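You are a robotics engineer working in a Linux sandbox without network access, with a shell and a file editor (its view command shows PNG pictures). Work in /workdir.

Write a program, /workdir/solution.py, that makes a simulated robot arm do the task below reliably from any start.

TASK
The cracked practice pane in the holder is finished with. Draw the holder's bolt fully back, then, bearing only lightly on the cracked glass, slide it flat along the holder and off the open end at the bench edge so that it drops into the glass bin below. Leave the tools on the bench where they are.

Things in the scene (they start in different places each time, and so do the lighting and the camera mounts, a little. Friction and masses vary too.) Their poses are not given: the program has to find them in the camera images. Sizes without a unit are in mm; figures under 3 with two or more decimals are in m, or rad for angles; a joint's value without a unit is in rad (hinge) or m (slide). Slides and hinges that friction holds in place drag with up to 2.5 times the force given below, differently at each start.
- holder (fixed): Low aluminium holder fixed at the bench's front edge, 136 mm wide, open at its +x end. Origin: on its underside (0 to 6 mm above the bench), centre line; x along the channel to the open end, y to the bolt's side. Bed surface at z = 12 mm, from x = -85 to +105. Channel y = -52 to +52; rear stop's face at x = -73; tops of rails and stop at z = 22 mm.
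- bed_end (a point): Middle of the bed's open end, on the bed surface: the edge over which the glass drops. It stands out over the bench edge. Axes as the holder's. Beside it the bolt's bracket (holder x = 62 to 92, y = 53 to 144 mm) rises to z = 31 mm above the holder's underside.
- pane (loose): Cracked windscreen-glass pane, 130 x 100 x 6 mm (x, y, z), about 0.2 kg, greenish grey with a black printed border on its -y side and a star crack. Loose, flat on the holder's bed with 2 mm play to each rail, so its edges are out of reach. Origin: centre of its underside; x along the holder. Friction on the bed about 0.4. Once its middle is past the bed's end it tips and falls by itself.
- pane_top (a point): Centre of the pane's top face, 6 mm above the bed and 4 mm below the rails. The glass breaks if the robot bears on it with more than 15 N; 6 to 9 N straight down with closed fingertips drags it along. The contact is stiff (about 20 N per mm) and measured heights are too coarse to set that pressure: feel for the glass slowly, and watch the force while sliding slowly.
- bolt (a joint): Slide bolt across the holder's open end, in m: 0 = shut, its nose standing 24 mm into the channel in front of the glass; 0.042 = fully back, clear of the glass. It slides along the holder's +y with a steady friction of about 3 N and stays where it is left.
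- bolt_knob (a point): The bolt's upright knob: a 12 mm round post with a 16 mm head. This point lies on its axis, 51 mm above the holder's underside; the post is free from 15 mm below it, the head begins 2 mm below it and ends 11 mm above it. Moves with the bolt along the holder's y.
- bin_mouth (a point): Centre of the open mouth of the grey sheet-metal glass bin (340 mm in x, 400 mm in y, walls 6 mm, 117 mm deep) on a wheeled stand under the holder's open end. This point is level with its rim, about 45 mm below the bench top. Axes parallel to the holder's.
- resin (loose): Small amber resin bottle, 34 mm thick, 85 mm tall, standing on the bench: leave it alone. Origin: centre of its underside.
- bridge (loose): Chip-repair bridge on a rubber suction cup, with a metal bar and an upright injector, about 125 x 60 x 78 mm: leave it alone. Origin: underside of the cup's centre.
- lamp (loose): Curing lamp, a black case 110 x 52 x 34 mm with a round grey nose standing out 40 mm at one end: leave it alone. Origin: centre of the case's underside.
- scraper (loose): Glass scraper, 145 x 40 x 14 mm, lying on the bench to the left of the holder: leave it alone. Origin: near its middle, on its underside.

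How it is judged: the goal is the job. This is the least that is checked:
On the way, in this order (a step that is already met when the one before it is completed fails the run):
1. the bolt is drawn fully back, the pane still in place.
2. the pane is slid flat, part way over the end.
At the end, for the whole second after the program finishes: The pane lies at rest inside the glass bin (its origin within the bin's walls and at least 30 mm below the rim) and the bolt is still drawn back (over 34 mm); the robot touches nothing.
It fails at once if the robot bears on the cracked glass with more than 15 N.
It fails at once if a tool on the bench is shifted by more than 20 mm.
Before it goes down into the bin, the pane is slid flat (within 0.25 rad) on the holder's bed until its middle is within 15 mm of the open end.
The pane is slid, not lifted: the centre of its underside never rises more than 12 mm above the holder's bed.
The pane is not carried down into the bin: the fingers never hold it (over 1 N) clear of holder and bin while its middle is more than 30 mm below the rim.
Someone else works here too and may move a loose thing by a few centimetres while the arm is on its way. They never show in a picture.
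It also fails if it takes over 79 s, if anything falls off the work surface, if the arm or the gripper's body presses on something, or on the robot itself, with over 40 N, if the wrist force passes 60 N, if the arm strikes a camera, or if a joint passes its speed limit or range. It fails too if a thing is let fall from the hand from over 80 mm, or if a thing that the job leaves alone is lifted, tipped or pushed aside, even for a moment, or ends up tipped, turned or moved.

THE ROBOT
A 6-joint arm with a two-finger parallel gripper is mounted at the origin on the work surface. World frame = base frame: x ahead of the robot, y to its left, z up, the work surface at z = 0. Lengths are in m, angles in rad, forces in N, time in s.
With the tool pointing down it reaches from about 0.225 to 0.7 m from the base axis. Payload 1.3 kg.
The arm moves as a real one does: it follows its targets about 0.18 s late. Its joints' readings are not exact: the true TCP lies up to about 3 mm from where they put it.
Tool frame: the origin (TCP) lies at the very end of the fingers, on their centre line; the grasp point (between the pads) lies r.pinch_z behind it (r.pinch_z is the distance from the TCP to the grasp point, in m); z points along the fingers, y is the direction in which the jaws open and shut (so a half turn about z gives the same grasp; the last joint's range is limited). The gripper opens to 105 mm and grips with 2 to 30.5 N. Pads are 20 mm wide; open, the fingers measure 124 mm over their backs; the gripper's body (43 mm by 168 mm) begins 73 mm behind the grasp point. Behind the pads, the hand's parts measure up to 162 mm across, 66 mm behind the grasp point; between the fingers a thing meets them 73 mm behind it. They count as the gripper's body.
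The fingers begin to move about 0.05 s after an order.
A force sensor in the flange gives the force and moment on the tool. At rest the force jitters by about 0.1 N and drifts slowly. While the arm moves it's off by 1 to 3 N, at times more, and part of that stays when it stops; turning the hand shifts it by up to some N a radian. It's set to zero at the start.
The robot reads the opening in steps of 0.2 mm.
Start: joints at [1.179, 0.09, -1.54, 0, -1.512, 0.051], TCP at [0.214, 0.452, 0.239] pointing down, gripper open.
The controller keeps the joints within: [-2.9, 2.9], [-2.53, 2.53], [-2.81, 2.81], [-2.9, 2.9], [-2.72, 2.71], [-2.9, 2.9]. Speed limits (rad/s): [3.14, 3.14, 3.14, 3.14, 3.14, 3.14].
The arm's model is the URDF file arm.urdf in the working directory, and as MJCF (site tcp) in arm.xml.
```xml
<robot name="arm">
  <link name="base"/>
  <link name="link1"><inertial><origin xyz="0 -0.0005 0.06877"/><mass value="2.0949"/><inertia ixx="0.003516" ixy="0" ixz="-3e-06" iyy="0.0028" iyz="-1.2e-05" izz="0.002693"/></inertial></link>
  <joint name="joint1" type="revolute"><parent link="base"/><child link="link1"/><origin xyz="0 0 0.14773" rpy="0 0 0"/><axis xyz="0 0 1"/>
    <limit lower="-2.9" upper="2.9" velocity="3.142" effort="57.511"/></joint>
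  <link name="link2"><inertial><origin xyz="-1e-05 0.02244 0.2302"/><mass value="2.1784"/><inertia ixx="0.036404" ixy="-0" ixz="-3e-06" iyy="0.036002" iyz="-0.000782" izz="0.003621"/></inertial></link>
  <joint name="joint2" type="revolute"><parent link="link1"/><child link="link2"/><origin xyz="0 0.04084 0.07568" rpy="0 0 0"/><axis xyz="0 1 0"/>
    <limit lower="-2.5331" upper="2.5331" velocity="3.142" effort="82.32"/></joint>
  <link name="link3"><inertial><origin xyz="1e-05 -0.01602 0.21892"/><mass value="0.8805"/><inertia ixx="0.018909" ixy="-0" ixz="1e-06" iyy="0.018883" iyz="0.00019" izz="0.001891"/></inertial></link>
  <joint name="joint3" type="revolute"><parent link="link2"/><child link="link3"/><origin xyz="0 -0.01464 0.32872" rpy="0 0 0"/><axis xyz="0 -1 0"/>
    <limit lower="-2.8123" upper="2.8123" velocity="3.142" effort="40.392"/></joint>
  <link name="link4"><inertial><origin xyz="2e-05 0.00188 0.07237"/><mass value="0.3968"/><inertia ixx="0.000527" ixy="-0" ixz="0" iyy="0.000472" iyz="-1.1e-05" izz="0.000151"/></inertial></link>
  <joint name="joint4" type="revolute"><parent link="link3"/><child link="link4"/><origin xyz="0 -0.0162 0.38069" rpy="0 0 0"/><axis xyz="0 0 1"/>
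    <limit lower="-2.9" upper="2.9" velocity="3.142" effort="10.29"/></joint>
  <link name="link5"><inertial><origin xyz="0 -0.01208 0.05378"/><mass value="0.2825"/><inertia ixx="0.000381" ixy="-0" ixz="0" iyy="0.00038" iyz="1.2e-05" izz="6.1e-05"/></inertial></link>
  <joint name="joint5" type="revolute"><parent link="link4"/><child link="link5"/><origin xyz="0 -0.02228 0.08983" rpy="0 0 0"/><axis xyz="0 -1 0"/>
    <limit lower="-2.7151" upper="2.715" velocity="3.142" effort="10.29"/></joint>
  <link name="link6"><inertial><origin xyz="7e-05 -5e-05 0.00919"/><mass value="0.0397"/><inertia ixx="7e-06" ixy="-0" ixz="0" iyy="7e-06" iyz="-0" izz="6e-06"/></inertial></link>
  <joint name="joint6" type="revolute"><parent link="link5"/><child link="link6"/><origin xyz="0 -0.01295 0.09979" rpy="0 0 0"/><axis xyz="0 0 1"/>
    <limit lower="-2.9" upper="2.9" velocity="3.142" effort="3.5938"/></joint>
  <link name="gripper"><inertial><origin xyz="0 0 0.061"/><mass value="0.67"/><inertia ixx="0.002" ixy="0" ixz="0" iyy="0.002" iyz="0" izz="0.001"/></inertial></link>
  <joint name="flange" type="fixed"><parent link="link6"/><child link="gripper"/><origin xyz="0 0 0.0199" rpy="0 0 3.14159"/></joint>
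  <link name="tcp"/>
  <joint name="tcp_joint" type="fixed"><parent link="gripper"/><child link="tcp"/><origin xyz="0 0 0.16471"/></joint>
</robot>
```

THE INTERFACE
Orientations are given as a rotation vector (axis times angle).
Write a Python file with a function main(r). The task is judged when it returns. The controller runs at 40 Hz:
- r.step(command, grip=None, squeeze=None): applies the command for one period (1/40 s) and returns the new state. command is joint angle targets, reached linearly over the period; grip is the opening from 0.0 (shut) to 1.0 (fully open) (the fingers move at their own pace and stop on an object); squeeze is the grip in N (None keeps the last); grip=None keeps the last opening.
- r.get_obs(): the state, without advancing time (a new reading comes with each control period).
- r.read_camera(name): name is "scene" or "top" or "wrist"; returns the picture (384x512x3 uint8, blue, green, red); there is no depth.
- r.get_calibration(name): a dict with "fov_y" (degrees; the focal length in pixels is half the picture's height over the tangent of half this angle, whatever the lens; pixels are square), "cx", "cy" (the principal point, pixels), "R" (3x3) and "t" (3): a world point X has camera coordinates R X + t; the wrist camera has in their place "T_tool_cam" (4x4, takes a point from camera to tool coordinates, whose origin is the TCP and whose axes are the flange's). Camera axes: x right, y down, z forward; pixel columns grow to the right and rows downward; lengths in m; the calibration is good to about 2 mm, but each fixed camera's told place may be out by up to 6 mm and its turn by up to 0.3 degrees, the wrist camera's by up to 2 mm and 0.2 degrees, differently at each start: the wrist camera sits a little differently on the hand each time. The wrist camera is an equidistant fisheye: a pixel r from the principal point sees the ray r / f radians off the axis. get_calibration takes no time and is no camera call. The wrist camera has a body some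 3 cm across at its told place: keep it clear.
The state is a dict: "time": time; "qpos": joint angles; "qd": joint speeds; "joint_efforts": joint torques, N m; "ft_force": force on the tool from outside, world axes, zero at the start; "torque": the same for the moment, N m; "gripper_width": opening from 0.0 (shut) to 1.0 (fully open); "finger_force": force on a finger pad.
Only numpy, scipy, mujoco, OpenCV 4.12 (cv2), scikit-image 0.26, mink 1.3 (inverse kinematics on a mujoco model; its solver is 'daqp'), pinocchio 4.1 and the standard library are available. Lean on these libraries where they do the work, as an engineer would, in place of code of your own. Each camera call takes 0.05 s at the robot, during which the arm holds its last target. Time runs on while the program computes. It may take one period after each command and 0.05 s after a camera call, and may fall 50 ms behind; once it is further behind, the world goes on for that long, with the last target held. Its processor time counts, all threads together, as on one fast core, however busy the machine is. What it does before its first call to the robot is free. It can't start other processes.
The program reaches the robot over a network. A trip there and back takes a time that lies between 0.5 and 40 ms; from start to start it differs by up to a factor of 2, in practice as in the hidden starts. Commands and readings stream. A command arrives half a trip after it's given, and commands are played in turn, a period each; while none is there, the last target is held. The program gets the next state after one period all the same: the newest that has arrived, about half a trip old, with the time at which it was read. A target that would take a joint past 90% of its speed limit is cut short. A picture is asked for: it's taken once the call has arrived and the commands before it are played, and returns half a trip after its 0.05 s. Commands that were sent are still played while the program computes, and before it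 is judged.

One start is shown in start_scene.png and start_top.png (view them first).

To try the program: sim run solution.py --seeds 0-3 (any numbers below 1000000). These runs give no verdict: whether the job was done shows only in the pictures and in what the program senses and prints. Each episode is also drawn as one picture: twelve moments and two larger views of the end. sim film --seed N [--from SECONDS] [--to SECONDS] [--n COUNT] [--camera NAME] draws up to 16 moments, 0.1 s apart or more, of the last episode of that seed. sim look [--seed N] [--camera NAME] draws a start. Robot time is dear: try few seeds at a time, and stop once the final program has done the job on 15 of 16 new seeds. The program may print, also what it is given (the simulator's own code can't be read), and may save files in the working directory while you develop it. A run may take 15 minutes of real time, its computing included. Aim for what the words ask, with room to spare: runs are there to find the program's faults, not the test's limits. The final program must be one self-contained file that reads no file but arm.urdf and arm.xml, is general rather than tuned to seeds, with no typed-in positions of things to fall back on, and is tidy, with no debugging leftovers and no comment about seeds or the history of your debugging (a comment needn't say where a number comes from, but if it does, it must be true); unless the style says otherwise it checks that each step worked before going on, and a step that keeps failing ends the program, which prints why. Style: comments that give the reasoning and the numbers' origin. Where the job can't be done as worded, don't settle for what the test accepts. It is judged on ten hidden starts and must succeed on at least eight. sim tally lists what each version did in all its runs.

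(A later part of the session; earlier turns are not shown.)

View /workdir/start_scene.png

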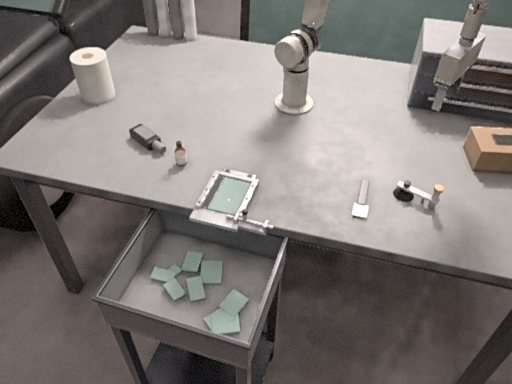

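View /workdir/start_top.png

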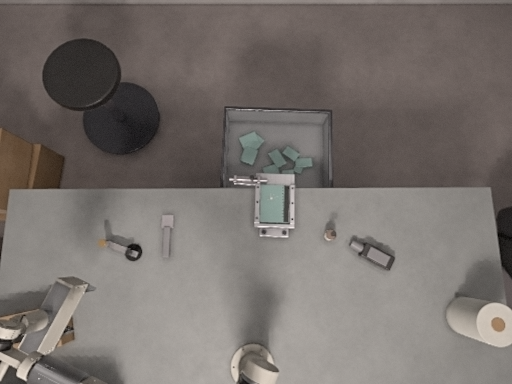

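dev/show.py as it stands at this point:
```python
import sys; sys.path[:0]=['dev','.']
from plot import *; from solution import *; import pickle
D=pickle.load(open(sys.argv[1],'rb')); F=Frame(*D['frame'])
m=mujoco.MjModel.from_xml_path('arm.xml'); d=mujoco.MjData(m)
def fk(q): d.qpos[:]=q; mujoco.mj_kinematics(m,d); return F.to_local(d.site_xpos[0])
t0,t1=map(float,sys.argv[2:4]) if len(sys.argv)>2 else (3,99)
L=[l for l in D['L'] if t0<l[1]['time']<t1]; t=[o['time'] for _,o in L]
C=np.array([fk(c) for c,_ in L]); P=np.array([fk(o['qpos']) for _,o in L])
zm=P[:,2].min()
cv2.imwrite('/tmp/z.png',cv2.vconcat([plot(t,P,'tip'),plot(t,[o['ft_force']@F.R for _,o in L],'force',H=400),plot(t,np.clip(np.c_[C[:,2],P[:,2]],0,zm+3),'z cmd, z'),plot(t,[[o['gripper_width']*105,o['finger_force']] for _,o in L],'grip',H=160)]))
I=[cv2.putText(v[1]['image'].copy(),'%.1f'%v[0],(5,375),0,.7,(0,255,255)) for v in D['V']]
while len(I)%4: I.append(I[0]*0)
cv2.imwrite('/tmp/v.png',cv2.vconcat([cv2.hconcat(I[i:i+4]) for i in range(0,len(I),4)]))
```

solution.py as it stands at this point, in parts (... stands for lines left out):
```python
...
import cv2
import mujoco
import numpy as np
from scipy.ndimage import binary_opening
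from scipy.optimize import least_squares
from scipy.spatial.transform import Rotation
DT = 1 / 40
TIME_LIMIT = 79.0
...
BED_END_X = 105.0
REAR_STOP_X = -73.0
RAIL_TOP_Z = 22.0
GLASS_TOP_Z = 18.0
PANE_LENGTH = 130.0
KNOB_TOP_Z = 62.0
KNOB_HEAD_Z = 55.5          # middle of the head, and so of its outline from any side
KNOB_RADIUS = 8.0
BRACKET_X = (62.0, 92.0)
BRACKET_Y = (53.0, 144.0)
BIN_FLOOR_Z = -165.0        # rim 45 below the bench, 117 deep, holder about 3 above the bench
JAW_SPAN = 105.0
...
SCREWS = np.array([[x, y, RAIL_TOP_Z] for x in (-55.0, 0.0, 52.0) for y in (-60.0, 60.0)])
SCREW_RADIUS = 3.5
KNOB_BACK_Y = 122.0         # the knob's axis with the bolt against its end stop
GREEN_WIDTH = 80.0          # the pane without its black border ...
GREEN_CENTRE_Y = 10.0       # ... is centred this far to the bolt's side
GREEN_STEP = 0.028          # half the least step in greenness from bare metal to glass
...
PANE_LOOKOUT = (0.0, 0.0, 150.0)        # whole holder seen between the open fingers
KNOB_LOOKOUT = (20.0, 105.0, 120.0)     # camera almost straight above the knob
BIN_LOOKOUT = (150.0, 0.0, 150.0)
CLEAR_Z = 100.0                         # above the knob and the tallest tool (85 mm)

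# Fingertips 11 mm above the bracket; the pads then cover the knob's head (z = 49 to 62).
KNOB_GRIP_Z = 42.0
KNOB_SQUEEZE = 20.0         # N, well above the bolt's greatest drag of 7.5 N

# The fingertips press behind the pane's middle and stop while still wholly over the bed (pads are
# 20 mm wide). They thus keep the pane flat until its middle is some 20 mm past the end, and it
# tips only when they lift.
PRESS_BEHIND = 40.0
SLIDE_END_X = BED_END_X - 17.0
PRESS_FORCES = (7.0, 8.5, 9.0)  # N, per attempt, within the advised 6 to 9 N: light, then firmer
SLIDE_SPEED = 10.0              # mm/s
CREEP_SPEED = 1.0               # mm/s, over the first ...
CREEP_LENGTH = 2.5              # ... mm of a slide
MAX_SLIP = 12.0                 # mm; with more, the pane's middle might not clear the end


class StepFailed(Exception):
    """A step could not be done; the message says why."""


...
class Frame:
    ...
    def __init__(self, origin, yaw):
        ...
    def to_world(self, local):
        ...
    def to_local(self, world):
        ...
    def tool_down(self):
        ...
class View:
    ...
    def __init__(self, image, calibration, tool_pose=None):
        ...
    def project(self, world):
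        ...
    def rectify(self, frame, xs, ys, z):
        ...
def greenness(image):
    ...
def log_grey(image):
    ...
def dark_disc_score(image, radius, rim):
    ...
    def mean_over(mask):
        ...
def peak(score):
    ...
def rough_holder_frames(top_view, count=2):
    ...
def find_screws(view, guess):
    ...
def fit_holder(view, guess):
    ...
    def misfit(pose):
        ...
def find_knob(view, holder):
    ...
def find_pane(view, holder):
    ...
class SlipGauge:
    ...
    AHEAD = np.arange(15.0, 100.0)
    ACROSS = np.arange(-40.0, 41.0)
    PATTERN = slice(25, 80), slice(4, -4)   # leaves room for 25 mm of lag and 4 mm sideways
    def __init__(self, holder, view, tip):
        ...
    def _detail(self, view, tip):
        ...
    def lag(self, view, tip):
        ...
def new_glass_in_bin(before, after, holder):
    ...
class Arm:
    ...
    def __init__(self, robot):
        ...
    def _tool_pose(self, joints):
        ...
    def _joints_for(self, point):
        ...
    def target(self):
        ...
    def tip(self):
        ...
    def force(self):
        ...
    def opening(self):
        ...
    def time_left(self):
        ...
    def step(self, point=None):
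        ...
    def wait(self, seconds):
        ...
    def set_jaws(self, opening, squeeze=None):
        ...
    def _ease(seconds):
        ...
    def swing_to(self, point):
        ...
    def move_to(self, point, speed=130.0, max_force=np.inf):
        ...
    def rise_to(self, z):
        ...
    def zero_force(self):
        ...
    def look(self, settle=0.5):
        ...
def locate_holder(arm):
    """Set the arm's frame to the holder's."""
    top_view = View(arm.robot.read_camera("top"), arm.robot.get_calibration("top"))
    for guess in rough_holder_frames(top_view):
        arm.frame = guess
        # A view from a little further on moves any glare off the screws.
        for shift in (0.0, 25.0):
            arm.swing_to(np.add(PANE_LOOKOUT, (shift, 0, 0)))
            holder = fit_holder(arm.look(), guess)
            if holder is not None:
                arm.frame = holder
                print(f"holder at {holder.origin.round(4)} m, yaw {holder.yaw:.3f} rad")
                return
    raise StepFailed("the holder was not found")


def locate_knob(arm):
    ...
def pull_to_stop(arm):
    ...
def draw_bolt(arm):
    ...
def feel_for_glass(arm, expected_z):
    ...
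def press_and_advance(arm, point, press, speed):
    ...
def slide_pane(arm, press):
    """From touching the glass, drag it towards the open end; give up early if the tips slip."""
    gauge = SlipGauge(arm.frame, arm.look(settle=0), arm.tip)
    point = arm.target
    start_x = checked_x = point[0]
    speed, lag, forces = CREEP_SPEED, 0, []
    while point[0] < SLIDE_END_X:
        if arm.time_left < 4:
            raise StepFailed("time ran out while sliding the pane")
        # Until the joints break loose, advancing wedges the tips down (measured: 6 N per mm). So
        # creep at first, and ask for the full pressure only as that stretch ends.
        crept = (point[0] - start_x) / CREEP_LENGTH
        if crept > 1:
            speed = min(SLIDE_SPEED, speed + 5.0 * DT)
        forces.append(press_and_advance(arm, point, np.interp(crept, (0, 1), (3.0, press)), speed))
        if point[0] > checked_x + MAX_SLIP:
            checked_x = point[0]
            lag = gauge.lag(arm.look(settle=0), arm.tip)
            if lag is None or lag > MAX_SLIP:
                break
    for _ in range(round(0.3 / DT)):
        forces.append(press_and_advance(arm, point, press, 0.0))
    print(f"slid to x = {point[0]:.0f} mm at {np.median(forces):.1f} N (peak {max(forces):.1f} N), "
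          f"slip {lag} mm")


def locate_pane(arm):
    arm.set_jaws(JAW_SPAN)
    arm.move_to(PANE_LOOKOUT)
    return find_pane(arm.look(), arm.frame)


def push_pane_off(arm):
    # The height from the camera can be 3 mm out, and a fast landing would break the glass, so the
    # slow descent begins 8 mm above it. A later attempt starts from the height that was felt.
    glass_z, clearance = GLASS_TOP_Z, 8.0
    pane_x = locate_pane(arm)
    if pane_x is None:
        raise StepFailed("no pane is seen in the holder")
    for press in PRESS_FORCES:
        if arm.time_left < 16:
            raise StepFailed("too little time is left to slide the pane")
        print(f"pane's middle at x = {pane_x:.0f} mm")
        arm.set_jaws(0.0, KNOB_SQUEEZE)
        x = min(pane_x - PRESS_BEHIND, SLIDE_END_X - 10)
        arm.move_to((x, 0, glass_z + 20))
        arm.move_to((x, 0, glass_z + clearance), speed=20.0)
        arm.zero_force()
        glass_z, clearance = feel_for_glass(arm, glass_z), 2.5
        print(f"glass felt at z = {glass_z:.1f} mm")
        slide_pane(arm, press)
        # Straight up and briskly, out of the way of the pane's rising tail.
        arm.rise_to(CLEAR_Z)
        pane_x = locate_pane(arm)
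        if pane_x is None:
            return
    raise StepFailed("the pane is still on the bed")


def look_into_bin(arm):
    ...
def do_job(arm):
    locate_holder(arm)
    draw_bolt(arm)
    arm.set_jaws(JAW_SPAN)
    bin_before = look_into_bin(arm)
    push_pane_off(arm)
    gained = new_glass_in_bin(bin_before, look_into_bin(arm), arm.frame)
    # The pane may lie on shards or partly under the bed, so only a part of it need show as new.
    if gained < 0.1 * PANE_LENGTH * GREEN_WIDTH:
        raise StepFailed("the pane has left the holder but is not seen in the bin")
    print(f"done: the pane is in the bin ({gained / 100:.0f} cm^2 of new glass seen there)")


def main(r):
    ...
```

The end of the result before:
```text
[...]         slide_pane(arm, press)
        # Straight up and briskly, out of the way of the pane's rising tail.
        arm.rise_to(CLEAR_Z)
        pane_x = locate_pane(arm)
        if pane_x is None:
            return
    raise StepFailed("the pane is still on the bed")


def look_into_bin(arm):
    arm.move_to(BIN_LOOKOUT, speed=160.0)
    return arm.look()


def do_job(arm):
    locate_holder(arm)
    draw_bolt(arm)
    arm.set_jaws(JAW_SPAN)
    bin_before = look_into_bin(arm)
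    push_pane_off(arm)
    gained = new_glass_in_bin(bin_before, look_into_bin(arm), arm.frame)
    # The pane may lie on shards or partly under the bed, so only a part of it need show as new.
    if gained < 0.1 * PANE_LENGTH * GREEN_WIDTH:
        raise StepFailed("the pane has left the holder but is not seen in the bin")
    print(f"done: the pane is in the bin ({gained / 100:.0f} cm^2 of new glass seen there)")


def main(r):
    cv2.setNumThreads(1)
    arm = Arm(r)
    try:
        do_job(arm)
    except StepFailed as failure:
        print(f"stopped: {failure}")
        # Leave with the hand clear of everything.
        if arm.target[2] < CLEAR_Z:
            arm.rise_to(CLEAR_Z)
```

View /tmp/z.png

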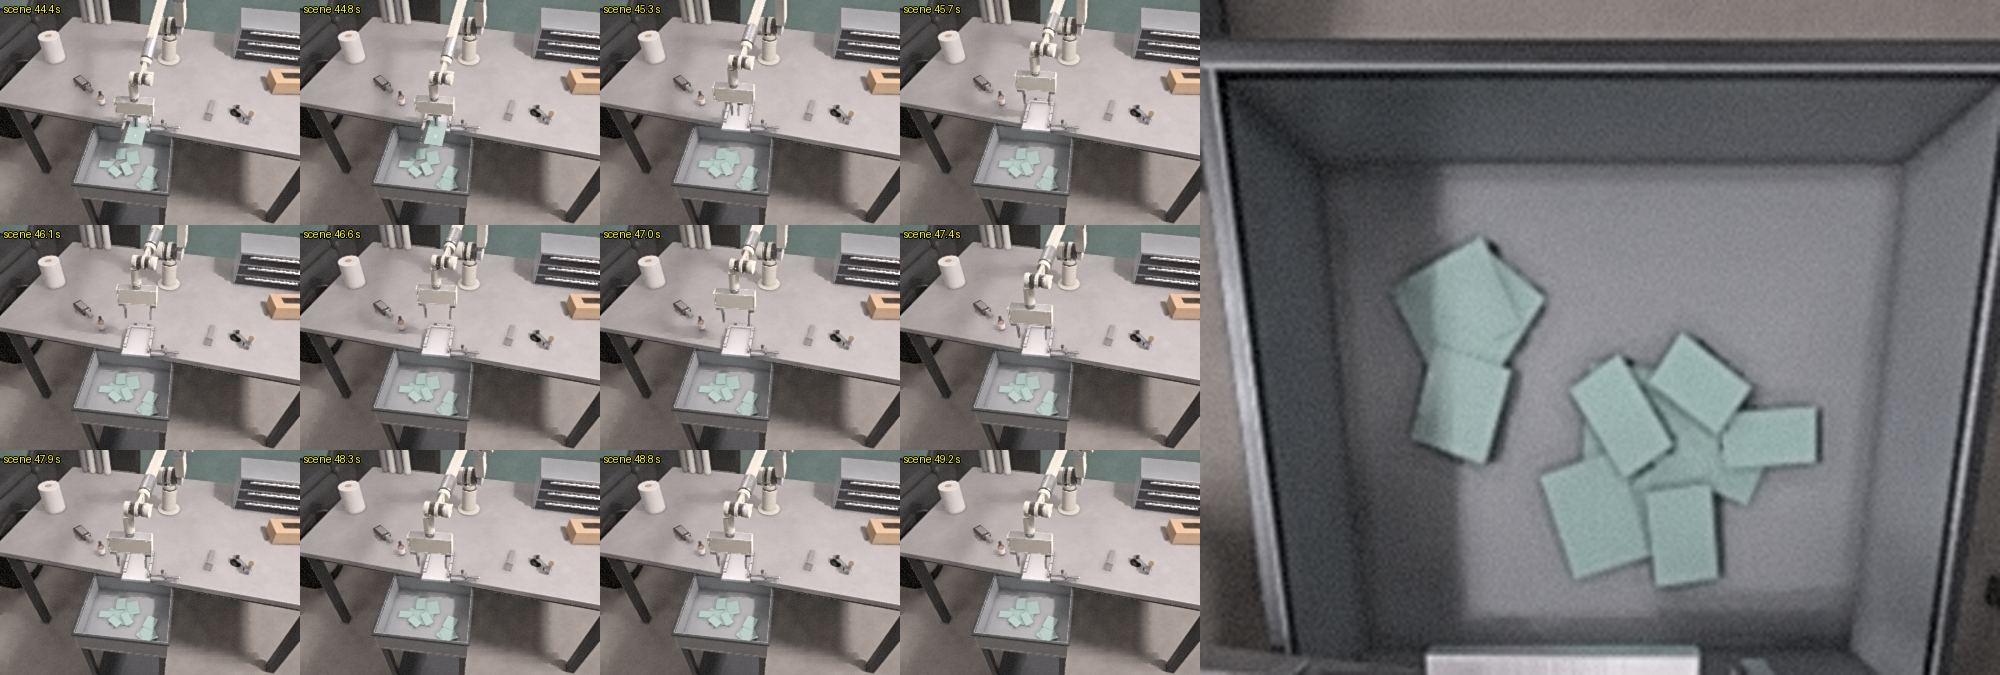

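```bash
cd /workdir; cat > dev/drop.py <<'E'
import mujoco,numpy as np,itertools
def run(over,behind,lift,mu=.4,muf=1.0,fwd=0.,trace=False,tipw=.008):
    fx=over-behind
    m=mujoco.MjModel.from_xml_string(f'''<mujoco><option timestep="0.001" cone="elliptic" impratio="5"/><default><geom solref="0.005 1"/></default><worldbody>
    <geom name="bed" type="box" size=".1 .066 .006" pos="-.1 0 -.006" friction="{mu}"/>
    <geom name="floor" type="plane" size="1 1 .1" pos="0 0 -.177" friction="{mu}"/>
    <body pos="{over} 0 .003"><freejoint/><geom name="pane" type="box" size=".065 .05 .003" mass=".2" friction="{mu}"/></body>
    <body pos="{fx} 0 .046"><joint type="slide" axis="1 0 0" damping="300"/><joint type="slide" axis="0 0 1" damping="300"/><geom name="f" type="box" size="{tipw} .008 .04" mass="2" friction="{muf}"/></body>
    </worldbody><actuator><general joint="" /></actuator></mujoco>'''.replace('<actuator><general joint="" /></actuator>',''))
    d=mujoco.MjData(m); lastf=lastb=None
    for i in range(12000):
        t=d.time-.3; x,z=lift(max(t,0))
        d.qfrc_applied[6]=8000*(x-d.qpos[7]); d.qfrc_applied[7]=8000*(z-.0009-d.qpos[8])+2*9.81
        mujoco.mj_step(m,d); G={int(g) for c in d.contact if 2 in c.geom for g in c.geom}
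        R=d.xmat[1].reshape(3,3); low=d.qpos[2]-np.abs(R[2])@[.065,.05,.003]+.177; ang=np.degrees(np.arctan2(-R[2,0],R[0,0]))
        st=(d.time,d.qpos[2],low,ang)
        if 3 in G: lastf=st
        if 0 in G or 3 in G: lastb=st
        if 1 in G: return 'free COM %3.0f  low clearance %3.0f  v2/2g %3.0f | leave ang %3.0f land ang %3.0f w %4.1f| finger off ang %3.0f clr %3.0f, %.2fs before leaving'%((lastb[1]-d.qpos[2])*1e3,lastb[2]*1e3,d.qvel[2]**2/19.62*1e3,lastb[3],ang,d.qvel[4],lastf[3],lastf[2]*1e3,lastb[0]-lastf[0])
    return 'stuck'
def mj(T,H): return lambda t:(0,H*(lambda u:u**3*(10-15*u+6*u*u))(min(t/T,1)))
if __name__=='__main__':
  for over,behind in((.022,.04),(.012,.03),(.006,.025),(.003,.04),(.012,.055),(.035,.052)):
    for n,l in(('brisk',mj(.63,.082)),('60mm/s',lambda t:(0,.06*t)),('20mm/s',lambda t:(0,.02*t))):
        for mu in(.3,.5): print(over,behind,n.ljust(7),mu,run(over,behind,l,mu))
E
python dev/drop.py
```

```text
0.022 0.04 brisk   0.3 free COM  90  low clearance  99  v2/2g  31 | leave ang  54 land ang  93 w  5.0| finger off ang  39 clr 122, 0.05s before leaving
0.022 0.04 brisk   0.5 free COM  89  low clearance  96  v2/2g  30 | leave ang  56 land ang  96 w  5.6| finger off ang  40 clr 120, 0.06s before leaving
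0.022 0.04 60mm/s  0.3 free COM  84  low clearance  93  v2/2g  33 | leave ang  54 land ang  83 w  3.9| finger off ang  42 clr 117, 0.07s before leaving
0.022 0.04 60mm/s  0.5 free COM  91  low clearance 102  v2/2g  31 | leave ang  51 land ang  84 w  3.5| finger off ang  42 clr 117, 0.05s before leaving
0.022 0.04 20mm/s  0.3 free COM  89  low clearance 100  v2/2g  33 | leave ang  51 land ang  80 w  3.1| finger off ang  42 clr 117, 0.05s before leaving
0.022 0.04 20mm/s  0.5 free COM  89  low clearance  99  v2/2g  29 | leave ang  52 land ang  85 w  3.8| finger off ang  42 clr 117, 0.06s before leaving
0.012 0.03 brisk   0.3 free COM  97  low clearance 106  v2/2g  31 | leave ang  54 land ang  87 w  3.9| finger off ang  48 clr 115, 0.02s before leaving
0.012 0.03 brisk   0.5 free COM  98  low clearance 105  v2/2g  30 | leave ang  56 land ang  90 w  3.8| finger off ang  50 clr 114, 0.02s before leaving
0.012 0.03 60mm/s  0.3 free COM  87  low clearance  95  v2/2g  31 | leave ang  55 land ang  81 w  3.3| finger off ang  46 clr 115, 0.06s before leaving
0.012 0.03 60mm/s  0.5 free COM  87  low clearance  93  v2/2g  29 | leave ang  59 land ang  88 w  4.0| finger off ang  49 clr 114, 0.06s before leaving
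0.012 0.03 20mm/s  0.3 free COM  91  low clearance 101  v2/2g  30 | leave ang  52 land ang  78 w  2.5| finger off ang  45 clr 115, 0.05s before leaving
0.012 0.03 20mm/s  0.5 free COM  76  low clearance  80  v2/2g  29 | leave ang  63 land ang  89 w  4.5| finger off ang  49 clr 114, 0.09s before leaving
0.006 0.025 brisk   0.3 free COM  96  low clearance 105  v2/2g  33 | leave ang  55 land ang  80 w  2.7| finger off ang  49 clr 116, 0.03s before leaving
0.006 0.025 brisk   0.5 free COM  99  low clearance 107  v2/2g  35 | leave ang  57 land ang  85 w  3.2| finger off ang  51 clr 118, 0.04s before leaving
0.006 0.025 60mm/s  0.3 free COM  90  low clearance 100  v2/2g  35 | leave ang  51 land ang  76 w  2.5| finger off ang  44 clr 117, 0.05s before leaving
0.006 0.025 60mm/s  0.5 free COM  81  low clearance  86  v2/2g  29 | leave ang  61 land ang  87 w  4.3| finger off ang  49 clr 115, 0.08s before leaving
0.006 0.025 20mm/s  0.3 free COM  91  low clearance 101  v2/2g  30 | leave ang  52 land ang  79 w  2.8| finger off ang  44 clr 117, 0.05s before leaving
0.006 0.025 20mm/s  0.5 free COM  91  low clearance  99  v2/2g  30 | leave ang  56 land ang  84 w  3.5| finger off ang  48 clr 115, 0.06s before leaving
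0.003 0.04 brisk   0.3 free COM 104  low clearance 117  v2/2g  34 | leave ang  47 land ang  87 w  4.7| finger off ang  27 clr 145, 0.08s before leaving
0.003 0.04 brisk   0.5 free COM  97  low clearance 105  v2/2g  37 | leave ang  56 land ang  92 w  5.0| finger off ang  36 clr 137, 0.10s before leaving
0.003 0.04 60mm/s  0.3 free COM  90  low clearance 101  v2/2g  31 | leave ang  50 land ang  83 w  4.9| finger off ang  30 clr 140, 0.11s before leaving
0.003 0.04 60mm/s  0.5 free COM  96  low clearance 106  v2/2g  33 | leave ang  53 land ang  89 w  4.8| finger off ang  36 clr 136, 0.11s before leaving
0.003 0.04 20mm/s  0.3 free COM  94  low clearance 109  v2/2g  34 | leave ang  46 land ang  82 w  4.5| finger off ang  35 clr 131, 0.04s before leaving
0.003 0.04 20mm/s  0.5 free COM  98  low clearance 110  v2/2g  36 | leave ang  51 land ang  87 w  4.7| finger off ang  35 clr 136, 0.11s before leaving
0.012 0.055 brisk   0.3 free COM  96  low clearance 105  v2/2g  40 | leave ang  53 land ang 102 w  7.5| finger off ang  26 clr 143, 0.07s before leaving
0.012 0.055 brisk   0.5 free COM 104  low clearance 109  v2/2g  41 | leave ang  54 land ang 112 w  8.9| finger off ang  27 clr 142, 0.07s before leaving
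0.012 0.055 60mm/s  0.3 free COM  99  low clearance 117  v2/2g  35 | leave ang  43 land ang  84 w  4.5| finger off ang  31 clr 136, 0.06s before leaving
0.012 0.055 60mm/s  0.5 free COM 101  low clearance 113  v2/2g  30 | leave ang  49 land ang  89 w  4.3| finger off ang  37 clr 130, 0.06s before leaving
0.012 0.055 20mm/s  0.3 free COM  87  low clearance  98  v2/2g  31 | leave ang  50 land ang  84 w  5.1| finger off ang  33 clr 131, 0.06s before leaving
0.012 0.055 20mm/s  0.5 free COM  97  low clearance 109  v2/2g  35 | leave ang  50 land ang  86 w  4.3| finger off ang  39 clr 127, 0.05s before leaving
0.035 0.052 brisk   0.3 free COM  88  low clearance 102  v2/2g  32 | leave ang  47 land ang  96 w  6.2| finger off ang  30 clr 128, 0.04s before leaving
0.035 0.052 brisk   0.5 free COM  89  low clearance 106  v2/2g  31 | leave ang  43 land ang  95 w  6.5| finger off ang  24 clr 136, 0.05s before leaving
0.035 0.052 60mm/s  0.3 free COM  76  low clearance  85  v2/2g  32 | leave ang  54 land ang  86 w  5.1| finger off ang  33 clr 125, 0.08s before leaving
0.035 0.052 60mm/s  0.5 free COM  81  low clearance  94  v2/2g  32 | leave ang  50 land ang  91 w  5.2| finger off ang  37 clr 115, 0.03s before leaving
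0.035 0.052 20mm/s  0.3 free COM  89  low clearance 104  v2/2g  28 | leave ang  44 land ang  80 w  3.6| finger off ang  33 clr 125, 0.06s before leaving
0.035 0.052 20mm/s  0.5 free COM  72  low clearance  81  v2/2g  28 | leave ang  55 land ang  87 w  5.0| finger off ang  37 clr 117, 0.08s before leaving
```

```bash
cd /workdir; cat > dev/drop2.py <<'E'
import mujoco,numpy as np,itertools
from multiprocessing import Pool
def run(over,behind,vz,vx,mu,muf,tipw,mass=.2):
    m=mujoco.MjModel.from_xml_string(f'''<mujoco><option timestep="0.001" cone="elliptic" impratio="5"/><default><geom solref="0.005 1"/></default><worldbody>
    <geom type="box" size=".1 .066 .006" pos="-.1 0 -.006" friction="{mu}"/><geom type="plane" size="1 1 .1" pos="0 0 -.177" friction="{mu}"/>
    <body pos="{over} 0 .003"><freejoint/><geom type="box" size=".065 .05 .003" mass="{mass}" friction="{mu}"/></body>
    <body pos="{over-behind} 0 .046"><joint type="slide" axis="1 0 0" damping="300"/><joint type="slide" axis="0 0 1" damping="300"/><geom type="box" size="{tipw} .008 .04" mass="2" friction="{muf}"/></body></worldbody></mujoco>''')
    d=mujoco.MjData(m); F=0; f6=np.zeros(6); lf=0
    for i in range(9000):
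        t=max(0,d.time-.3); d.qfrc_applied[6]=8000*(vx*t-d.qpos[7]); d.qfrc_applied[7]=8000*(vz*t-.0009-d.qpos[8])+2*9.81
        mujoco.mj_step(m,d); G={int(g) for c in d.contact if 2 in c.geom for g in c.geom}
        if 3 in G:
            lf=d.qpos[8]
            if t>0: F=max(F,np.linalg.norm(d.qfrc_constraint[6:8]))
        if 0 in G or 3 in G: z=d.qpos[2]
        if 1 in G: return (z-d.qpos[2])*1e3,F,lf*1e3
    return 999,F,0
def job(a):
    over,behind,vz,vx=a
    R=np.array([run((over+e)/1e3,behind/1e3,vz/1e3,vx/1e3,mu,muf,w) for e in(-3,3) for mu in(.3,.5) for muf in(.8,1.3) for w in(.007,.010)])
    return 'over %d behind %d vz %d vx %d: fall mean %.0f max %.0f  F %.1f lift at release %.0f'%(*a,R[:,0].mean(),R[:,0].max(),R[:,1].max(),R[:,2].max())
if __name__=='__main__':
    A=[(22,40,150,0)]+[(b-g,b,vz,vx) for b in(45,52) for g in(17,12,8) for vz,vx in((10,0),(30,0),(10,5),(10,10),(10,-5))]
    print('\n'.join(Pool(4).map(job,A)))
E
time python dev/drop2.py
```

```text
over 22 behind 40 vz 150 vx 0: fall mean 90 max 96  F 20.3 lift at release 29
over 28 behind 45 vz 10 vx 0: fall mean 85 max 90  F 7.8 lift at release 24
over 28 behind 45 vz 30 vx 0: fall mean 83 max 92  F 8.0 lift at release 25
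over 28 behind 45 vz 10 vx 5: fall mean 77 max 88  F 6.8 lift at release 28
over 28 behind 45 vz 10 vx 10: fall mean 67 max 77  F 10.6 lift at release 23
over 28 behind 45 vz 10 vx -5: fall mean 86 max 92  F 10.9 lift at release 24
over 33 behind 45 vz 10 vx 0: fall mean 81 max 89  F 6.7 lift at release 23
over 33 behind 45 vz 30 vx 0: fall mean 81 max 89  F 10.4 lift at release 24
over 33 behind 45 vz 10 vx 5: fall mean 68 max 75  F 6.7 lift at release 24
over 33 behind 45 vz 10 vx 10: fall mean 65 max 72  F 9.8 lift at release 20
over 33 behind 45 vz 10 vx -5: fall mean 83 max 89  F 10.2 lift at release 22
over 37 behind 45 vz 10 vx 0: fall mean 76 max 86  F 6.9 lift at release 22
over 37 behind 45 vz 30 vx 0: fall mean 76 max 87  F 12.3 lift at release 23
over 37 behind 45 vz 10 vx 5: fall mean 67 max 75  F 7.3 lift at release 21
over 37 behind 45 vz 10 vx 10: fall mean 63 max 72  F 10.8 lift at release 18
over 37 behind 45 vz 10 vx -5: fall mean 83 max 89  F 10.3 lift at release 21
over 35 behind 52 vz 10 vx 0: fall mean 79 max 89  F 9.9 lift at release 20
over 35 behind 52 vz 30 vx 0: fall mean 83 max 92  F 11.6 lift at release 21
over 35 behind 52 vz 10 vx 5: fall mean 78 max 85  F 6.8 lift at release 22
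over 35 behind 52 vz 10 vx 10: fall mean 69 max 77  F 6.8 lift at release 21
over 35 behind 52 vz 10 vx -5: fall mean 81 max 89  F 8.8 lift at release 22
over 40 behind 52 vz 10 vx 0: fall mean 76 max 84  F 13.1 lift at release 20
over 40 behind 52 vz 30 vx 0: fall mean 81 max 86  F 13.2 lift at release 21
over 40 behind 52 vz 10 vx 5: fall mean 73 max 82  F 7.0 lift at release 20
over 40 behind 52 vz 10 vx 10: fall mean 64 max 71  F 8.4 lift at release 17
over 40 behind 52 vz 10 vx -5: fall mean 78 max 91  F 10.0 lift at release 21
over 44 behind 52 vz 10 vx 0: fall mean 74 max 81  F 7.8 lift at release 20
over 44 behind 52 vz 30 vx 0: fall mean 79 max 85  F 14.0 lift at release 21
over 44 behind 52 vz 10 vx 5: fall mean 69 max 78  F 7.8 lift at release 18
over 44 behind 52 vz 10 vx 10: fall mean 63 max 69  F 10.6 lift at release 15
over 44 behind 52 vz 10 vx -5: fall mean 79 max 84  F 10.6 lift at release 19

real	0m49.695s
user	2m57.139s
sys	0m0.178s
```

```bash
cd /workdir; cp solution.py dev/v8.py; python - <<'E'
s=open('solution.py').read()
def rep(a,b):
    global s
    assert s.count(a)==1,a; s=s.replace(a,b)
rep("until its middle is some 20 mm past the end","until its middle is some 30 mm past the end")
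rep("PRESS_BEHIND = 40.0\nSLIDE_END_X = BED_END_X - 17.0","PRESS_BEHIND = 45.0\nSLIDE_END_X = BED_END_X - 11.0")
rep('''    for _ in range(round(0.3 / DT)):
        forces.append(press_and_advance(arm, point, press, 0.0))
''','')
rep('''def locate_pane(arm):''','''def let_pane_tip(arm):
    """Lift off slowly at 45 degrees, following the pane's tail as it swings up over the bed's end.

    The pane then hangs steeply into the bin before it slides off, which keeps its fall short, and
    its tail cannot strike the fingers. Its 35 mm tail is out from under them within 30 mm of rise.
    """
    point, forces = arm.target, []
    top = point[2] + 30
    while point[2] < top:
        forces.append(arm.force[2])
        point[2] += SLIDE_SPEED * DT
        # Advancing is what could wedge the pane, so only rise while the force is high.
        if forces[-1] < 10:
            point[0] += SLIDE_SPEED * DT
        arm.step(point)
    print(f"lifted off (peak {max(forces):.1f} N)")


def locate_pane(arm):''')
rep('''        # Straight up and briskly, out of the way of the pane's rising tail.
''','''        let_pane_tip(arm)
''')
rep("if arm.time_left < 4:","if arm.time_left < 9:")
rep("if arm.time_left < 16:","if arm.time_left < 18:")
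rep("MAX_SLIP = 12.0                 # mm; with more, the pane's middle might not clear the end","MAX_SLIP = 12.0                 # mm; with more, a fresh hold is taken")
rep('''print(f"holder at {holder.origin.round(4)} m, yaw {holder.yaw:.3f} rad")''','''x, y, z = holder.origin
                print(f"holder at ({x:.4f}, {y:.4f}, {z:.4f}) m, yaw {holder.yaw:.3f} rad")''')
rep("The pane may lie on shards or partly under the bed","The pane may lie among shards or partly under the bed")
open('solution.py','w').write(s)
E
cat solution.py dev/wrap.py > dev/run.py; sim run dev/run.py --seeds 1,8,215 | grep -v knob; sim tally | tail -1
```

```text
seed 1: ran (52.21 s, 0.14 s of it while the program computed)
  peaks (forces smoothed over 0.04 s; joint_speed as a share of its limit): {'wrist_N': 14.08, 'joint_speed': 0.36}
  printed:
    holder at (0.5155, 0.1107, 0.0019) m, yaw 0.176 rad
    bolt: drag 4.9 N, stop felt at y = 120.9 mm
    pane's middle at x = -5 mm
    glass felt at z = 18.6 mm
    slid to x = 94 mm at 6.8 N (peak 7.8 N), slip 0 mm
    lifted off (peak 7.3 N)
    done: the pane is in the bin (92 cm^2 of new glass seen there)
    dev/log_11068.pkl
seed 8: ran (52.38 s, 0.14 s of it while the program computed)
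  peaks (forces smoothed over 0.04 s; joint_speed as a share of its limit): {'wrist_N': 16.99, 'joint_speed': 0.36}
  printed:
    holder at (0.5106, 0.1188, 0.0028) m, yaw 0.109 rad
    bolt: drag 7.6 N, stop felt at y = 121.9 mm
    pane's middle at x = -2 mm
    glass felt at z = 18.6 mm
    slid to x = 94 mm at 6.8 N (peak 7.7 N), slip 0 mm
    lifted off (peak 6.6 N)
    done: the pane is in the bin (116 cm^2 of new glass seen there)
    dev/log_11881.pkl
seed 215: ran (52.56 s, 0.14 s of it while the program computed)
  peaks (forces smoothed over 0.04 s; joint_speed as a share of its limit): {'wrist_N': 16.52, 'joint_speed': 0.36}
  printed:
    holder at (0.5290, -0.1081, 0.0063) m, yaw 0.137 rad
    bolt: drag 5.6 N, stop felt at y = 122.3 mm
    pane's middle at x = -4 mm
    glass felt at z = 19.3 mm
    slid to x = 94 mm at 7.0 N (peak 8.3 N), slip 3 mm
    lifted off (peak 6.8 N)
    done: the pane is in the bin (72 cm^2 of new glass seen there)
    dev/log_10810.pkl
seed 1 drawn, picture: /workdir/pics/film_36_1.png
seed 8 drawn, picture: /workdir/pics/film_36_8.png
seed 215 drawn, picture: /workdir/pics/film_36_215.png
3 run
The program as it stands hasn't run.
```

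```bash
cd /workdir; sim tally | tail -3; python dev/show.py dev/log_11881.pkl 42 50; sim film --seed 8 --from 45.3 --to 48.3 --n 16 --camera wrist; python -c "
import cv2,glob,os
f=max(glob.glob('pics/part_*_8.png'),key=os.path.getmtime); b=cv2.imread(f); a=cv2.imread('/tmp/z.png')[:660]
cv2.imwrite('/tmp/z.png',cv2.vconcat([cv2.resize(a,(1200,528),interpolation=cv2.INTER_AREA),b]))"
```

View /tmp/z.png

```text
version 8, solution.py: 16 runs, on seeds 200-215; peak wrist force 18 N, highest fall 79 mm, largest shift of a thing to be left alone 0 mm
version 9, dev/run.py: 3 runs, on seeds 1,8,215; peak wrist force 17 N, highest fall 50 mm, largest shift of a thing to be left alone 0 mm
The program as it stands hasn't run.
picture: /workdir/pics/part_2_8.png
```

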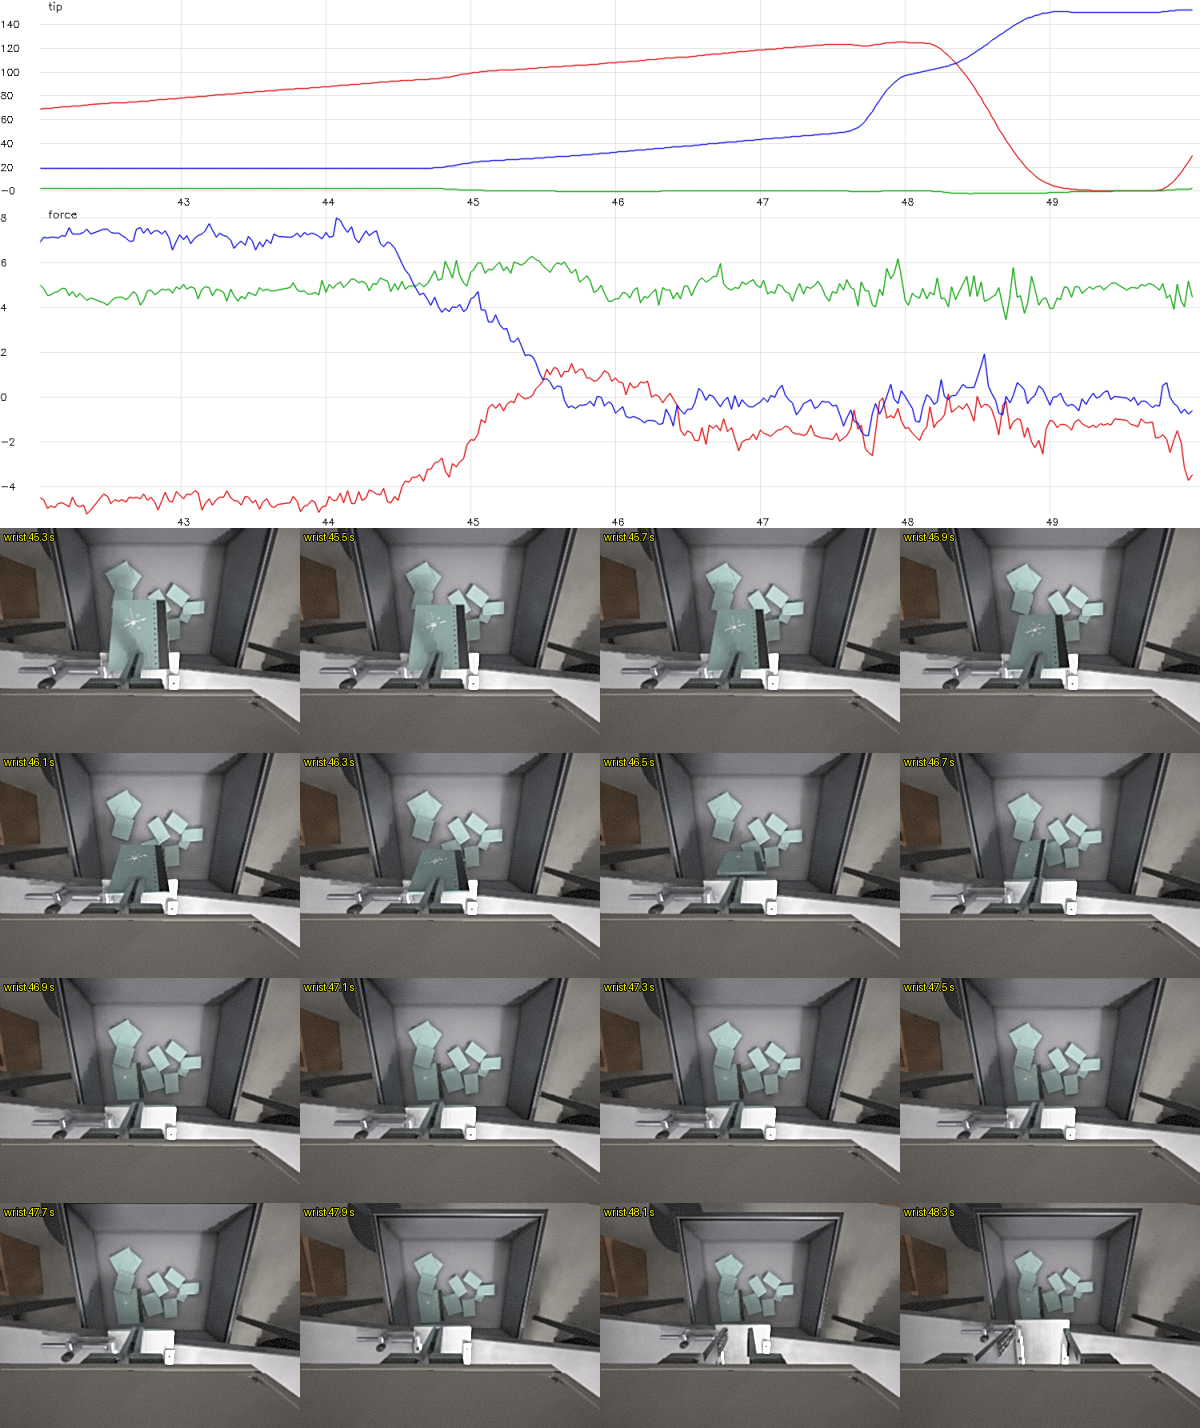

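```bash
cd /workdir; awk 'length>100{print FILENAME": "FNR}' solution.py; sim run solution.py --seeds 300-307 | tee dev/r1.txt | grep -v -e drawn -e printed -e holder\ at -e "pane's"; sim tally solution.py | tail -1
```

```text
seed 300: ran (52.76 s, 0.09 s of it while the program computed)
  peaks (forces smoothed over 0.04 s; joint_speed as a share of its limit): {'wrist_N': 16.92, 'joint_speed': 0.35}
    bolt: drag 6.8 N, stop felt at y = 123.7 mm
    knob seen at y = 122.9 mm
    glass felt at z = 18.8 mm
    slid to x = 94 mm at 6.8 N (peak 7.9 N), slip 0 mm
    lifted off (peak 6.9 N)
    done: the pane is in the bin (45 cm^2 of new glass seen there)
seed 301: ran (52.16 s, 0.08 s of it while the program computed)
  peaks (forces smoothed over 0.04 s; joint_speed as a share of its limit): {'wrist_N': 17.32, 'joint_speed': 0.34}
    bolt: drag 6.4 N, stop felt at y = 121.9 mm
    knob seen at y = 123.0 mm
    glass felt at z = 19.4 mm
    slid to x = 94 mm at 6.8 N (peak 8.3 N), slip 1 mm
    lifted off (peak 6.0 N)
    done: the pane is in the bin (27 cm^2 of new glass seen there)
seed 302: ran (52.3 s, 0.08 s of it while the program computed)
  peaks (forces smoothed over 0.04 s; joint_speed as a share of its limit): {'wrist_N': 13.89, 'joint_speed': 0.36}
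    bolt: drag 4.5 N, stop felt at y = 122.6 mm
    knob seen at y = 122.8 mm
    glass felt at z = 19.0 mm
    slid to x = 94 mm at 6.7 N (peak 7.9 N), slip 0 mm
    lifted off (peak 7.0 N)
    done: the pane is in the bin (55 cm^2 of new glass seen there)
seed 303: ran (52.87 s, 0.08 s of it while the program computed)
  peaks (forces smoothed over 0.04 s; joint_speed as a share of its limit): {'wrist_N': 17.07, 'joint_speed': 0.34}
    bolt: drag 7.7 N, stop felt at y = 123.5 mm
    knob seen at y = 123.2 mm
    glass felt at z = 18.8 mm
    slid to x = 94 mm at 6.8 N (peak 7.6 N), slip 0 mm
    lifted off (peak 7.2 N)
    done: the pane is in the bin (97 cm^2 of new glass seen there)
seed 304: ran (51.85 s, 0.07 s of it while the program computed)
  peaks (forces smoothed over 0.04 s; joint_speed as a share of its limit): {'wrist_N': 16.7, 'joint_speed': 0.36}
    bolt: drag 7.1 N, stop felt at y = 121.7 mm
    knob seen at y = 123.0 mm
    glass felt at z = 19.4 mm
    slid to x = 94 mm at 6.8 N (peak 7.8 N), slip 0 mm
    lifted off (peak 7.0 N)
    done: the pane is in the bin (106 cm^2 of new glass seen there)
seed 305: ran (51.38 s, 0.08 s of it while the program computed)
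  peaks (forces smoothed over 0.04 s; joint_speed as a share of its limit): {'wrist_N': 14.72, 'joint_speed': 0.36}
    bolt: drag 6.1 N, stop felt at y = 122.5 mm
    knob seen at y = 122.9 mm
    glass felt at z = 19.9 mm
    slid to x = 94 mm at 6.8 N (peak 7.9 N), slip 0 mm
    lifted off (peak 7.1 N)
    done: the pane is in the bin (120 cm^2 of new glass seen there)
seed 306: ran (51.9 s, 0.08 s of it while the program computed)
  peaks (forces smoothed over 0.04 s; joint_speed as a share of its limit): {'wrist_N': 20.23, 'joint_speed': 0.33}
    bolt: drag 7.3 N, stop felt at y = 123.6 mm
    knob seen at y = 123.2 mm
    glass felt at z = 19.7 mm
    slid to x = 94 mm at 6.9 N (peak 7.8 N), slip 0 mm
    lifted off (peak 7.1 N)
    done: the pane is in the bin (55 cm^2 of new glass seen there)
seed 307: ran (52.13 s, 0.08 s of it while the program computed)
  peaks (forces smoothed over 0.04 s; joint_speed as a share of its limit): {'wrist_N': 14.66, 'joint_speed': 0.36}
    bolt: drag 7.3 N, stop felt at y = 124.0 mm
    knob seen at y = 122.7 mm
    glass felt at z = 19.5 mm
    slid to x = 94 mm at 6.8 N (peak 8.0 N), slip 1 mm
    lifted off (peak 7.2 N)
    done: the pane is in the bin (77 cm^2 of new glass seen there)
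8 run
version 10, solution.py as it stands: 8 runs, on seeds 300-307; peak wrist force 20 N, highest fall 58 mm, largest shift of a thing to be left alone 0 mm
```

```bash
cd /workdir; sim run solution.py --seeds 308-315 | tee dev/r2.txt | grep -v -e drawn -e printed -e holder\ at -e "pane's"; sim tally solution.py | tail -1; python - <<'E'
import cv2,re
F=re.findall(r'picture: (\S+)',open('dev/r1.txt').read()+open('dev/r2.txt').read()); print(len(F))
I=[]
for f in F:
    a=cv2.imread(f); I.append(cv2.hconcat([cv2.resize(a[520:675,930:1110],(250,280)),a[710:990,170:450][:, :250]]))
cv2.imwrite('/tmp/z.png',cv2.vconcat([cv2.hconcat(I[i:i+4]) for i in range(0,16,4)]))
E
```

View /tmp/z.png

```text
seed 308: ran (52.7 s, 0.07 s of it while the program computed)
  peaks (forces smoothed over 0.04 s; joint_speed as a share of its limit): {'wrist_N': 14.51, 'joint_speed': 0.36}
    bolt: drag 6.2 N, stop felt at y = 120.9 mm
    knob seen at y = 123.1 mm
    glass felt at z = 18.7 mm
    slid to x = 94 mm at 6.8 N (peak 8.1 N), slip 0 mm
    lifted off (peak 7.3 N)
    done: the pane is in the bin (74 cm^2 of new glass seen there)
seed 309: ran (52.78 s, 0.1 s of it while the program computed)
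  peaks (forces smoothed over 0.04 s; joint_speed as a share of its limit): {'wrist_N': 19.79, 'joint_speed': 0.34}
    bolt: drag 5.7 N, stop felt at y = 122.0 mm
    knob seen at y = 122.9 mm
    glass felt at z = 19.1 mm
    slid to x = 94 mm at 6.8 N (peak 7.6 N), slip 0 mm
    lifted off (peak 7.3 N)
    done: the pane is in the bin (27 cm^2 of new glass seen there)
seed 310: ran (51.67 s, 0.07 s of it while the program computed)
  peaks (forces smoothed over 0.04 s; joint_speed as a share of its limit): {'wrist_N': 15.25, 'joint_speed': 0.36}
    bolt: drag 5.2 N, stop felt at y = 121.7 mm
    knob seen at y = 122.8 mm
    glass felt at z = 19.5 mm
    slid to x = 94 mm at 6.7 N (peak 8.2 N), slip 0 mm
    lifted off (peak 6.6 N)
    done: the pane is in the bin (100 cm^2 of new glass seen there)
seed 311: ran (50.93 s, 0.08 s of it while the program computed)
  peaks (forces smoothed over 0.04 s; joint_speed as a share of its limit): {'wrist_N': 14.45, 'joint_speed': 0.34}
    bolt: drag 6.6 N, stop felt at y = 121.9 mm
    knob seen at y = 122.7 mm
    glass felt at z = 20.6 mm
    slid to x = 94 mm at 6.8 N (peak 7.8 N), slip 0 mm
    lifted off (peak 6.9 N)
    done: the pane is in the bin (101 cm^2 of new glass seen there)
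seed 312: ran (53.09 s, 0.1 s of it while the program computed)
  peaks (forces smoothed over 0.04 s; joint_speed as a share of its limit): {'wrist_N': 15.93, 'joint_speed': 0.35}
    bolt: drag 5.4 N, stop felt at y = 123.6 mm
    knob seen at y = 122.9 mm
    glass felt at z = 18.6 mm
    slid to x = 94 mm at 6.8 N (peak 7.8 N), slip 0 mm
    lifted off (peak 7.3 N)
    done: the pane is in the bin (60 cm^2 of new glass seen there)
seed 313: ran (53.08 s, 0.09 s of it while the program computed)
  peaks (forces smoothed over 0.04 s; joint_speed as a share of its limit): {'wrist_N': 13.72, 'joint_speed': 0.36}
    bolt: drag 5.3 N, stop felt at y = 121.6 mm
    knob seen at y = 122.8 mm
    glass felt at z = 18.0 mm
    slid to x = 94 mm at 6.8 N (peak 8.1 N), slip 0 mm
    lifted off (peak 7.2 N)
    done: the pane is in the bin (123 cm^2 of new glass seen there)
seed 314: ran (53.85 s, 0.12 s of it while the program computed)
  peaks (forces smoothed over 0.04 s; joint_speed as a share of its limit): {'wrist_N': 14.44, 'joint_speed': 0.37}
    bolt: drag 5.2 N, stop felt at y = 121.8 mm
    knob seen at y = 123.1 mm
    glass felt at z = 17.7 mm
    slid to x = 94 mm at 6.8 N (peak 7.8 N), slip 0 mm
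    lifted off (peak 7.3 N)
    done: the pane is in the bin (61 cm^2 of new glass seen there)
seed 315: ran (52.17 s, 0.09 s of it while the program computed)
  peaks (forces smoothed over 0.04 s; joint_speed as a share of its limit): {'wrist_N': 15.75, 'joint_speed': 0.37}
    bolt: drag 6.6 N, stop felt at y = 122.7 mm
    knob seen at y = 122.9 mm
    glass felt at z = 18.9 mm
    slid to x = 94 mm at 6.8 N (peak 7.9 N), slip 0 mm
    lifted off (peak 7.0 N)
    done: the pane is in the bin (100 cm^2 of new glass seen there)
8 run
version 10, solution.py as it stands: 16 runs, on seeds 300-315; peak wrist force 20 N, highest fall 58 mm, largest shift of a thing to be left alone 0 mm
16
```

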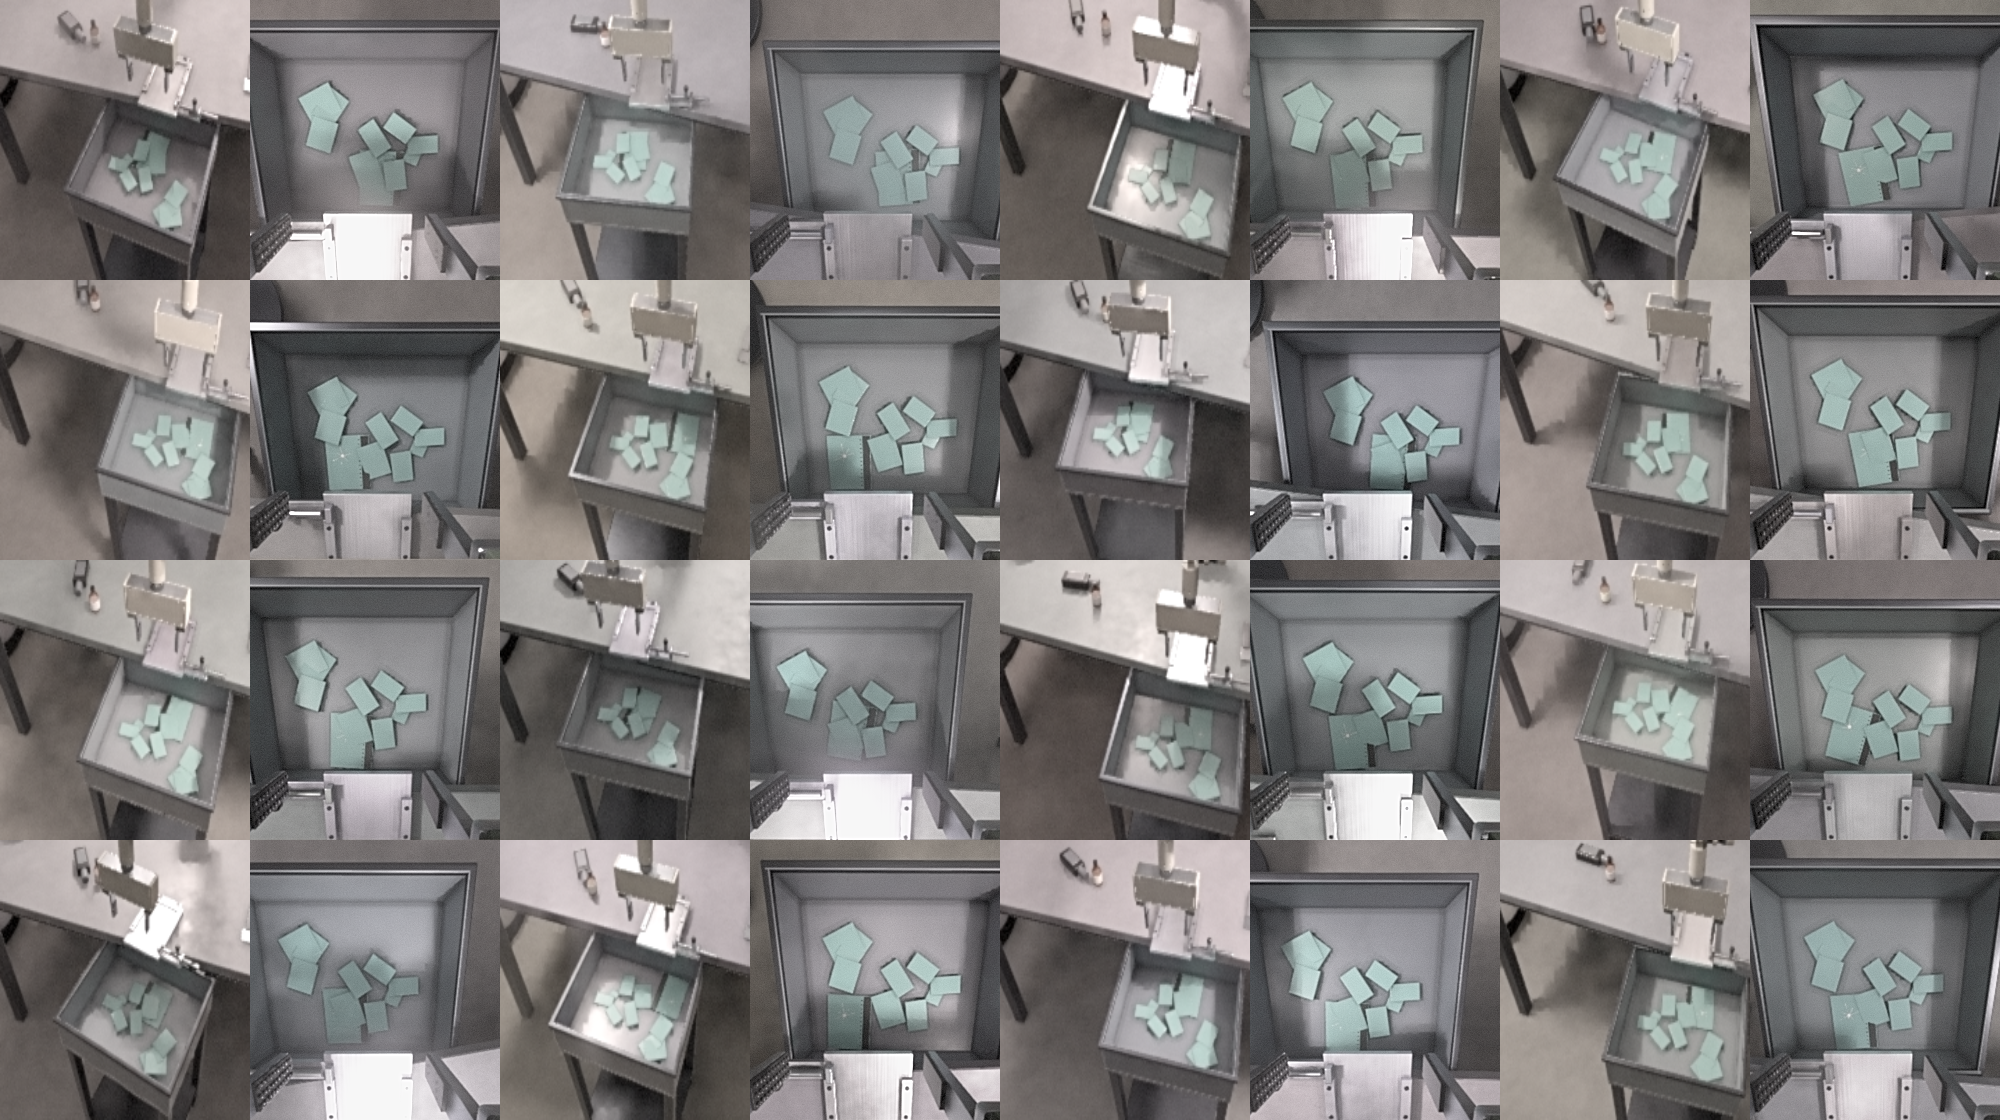

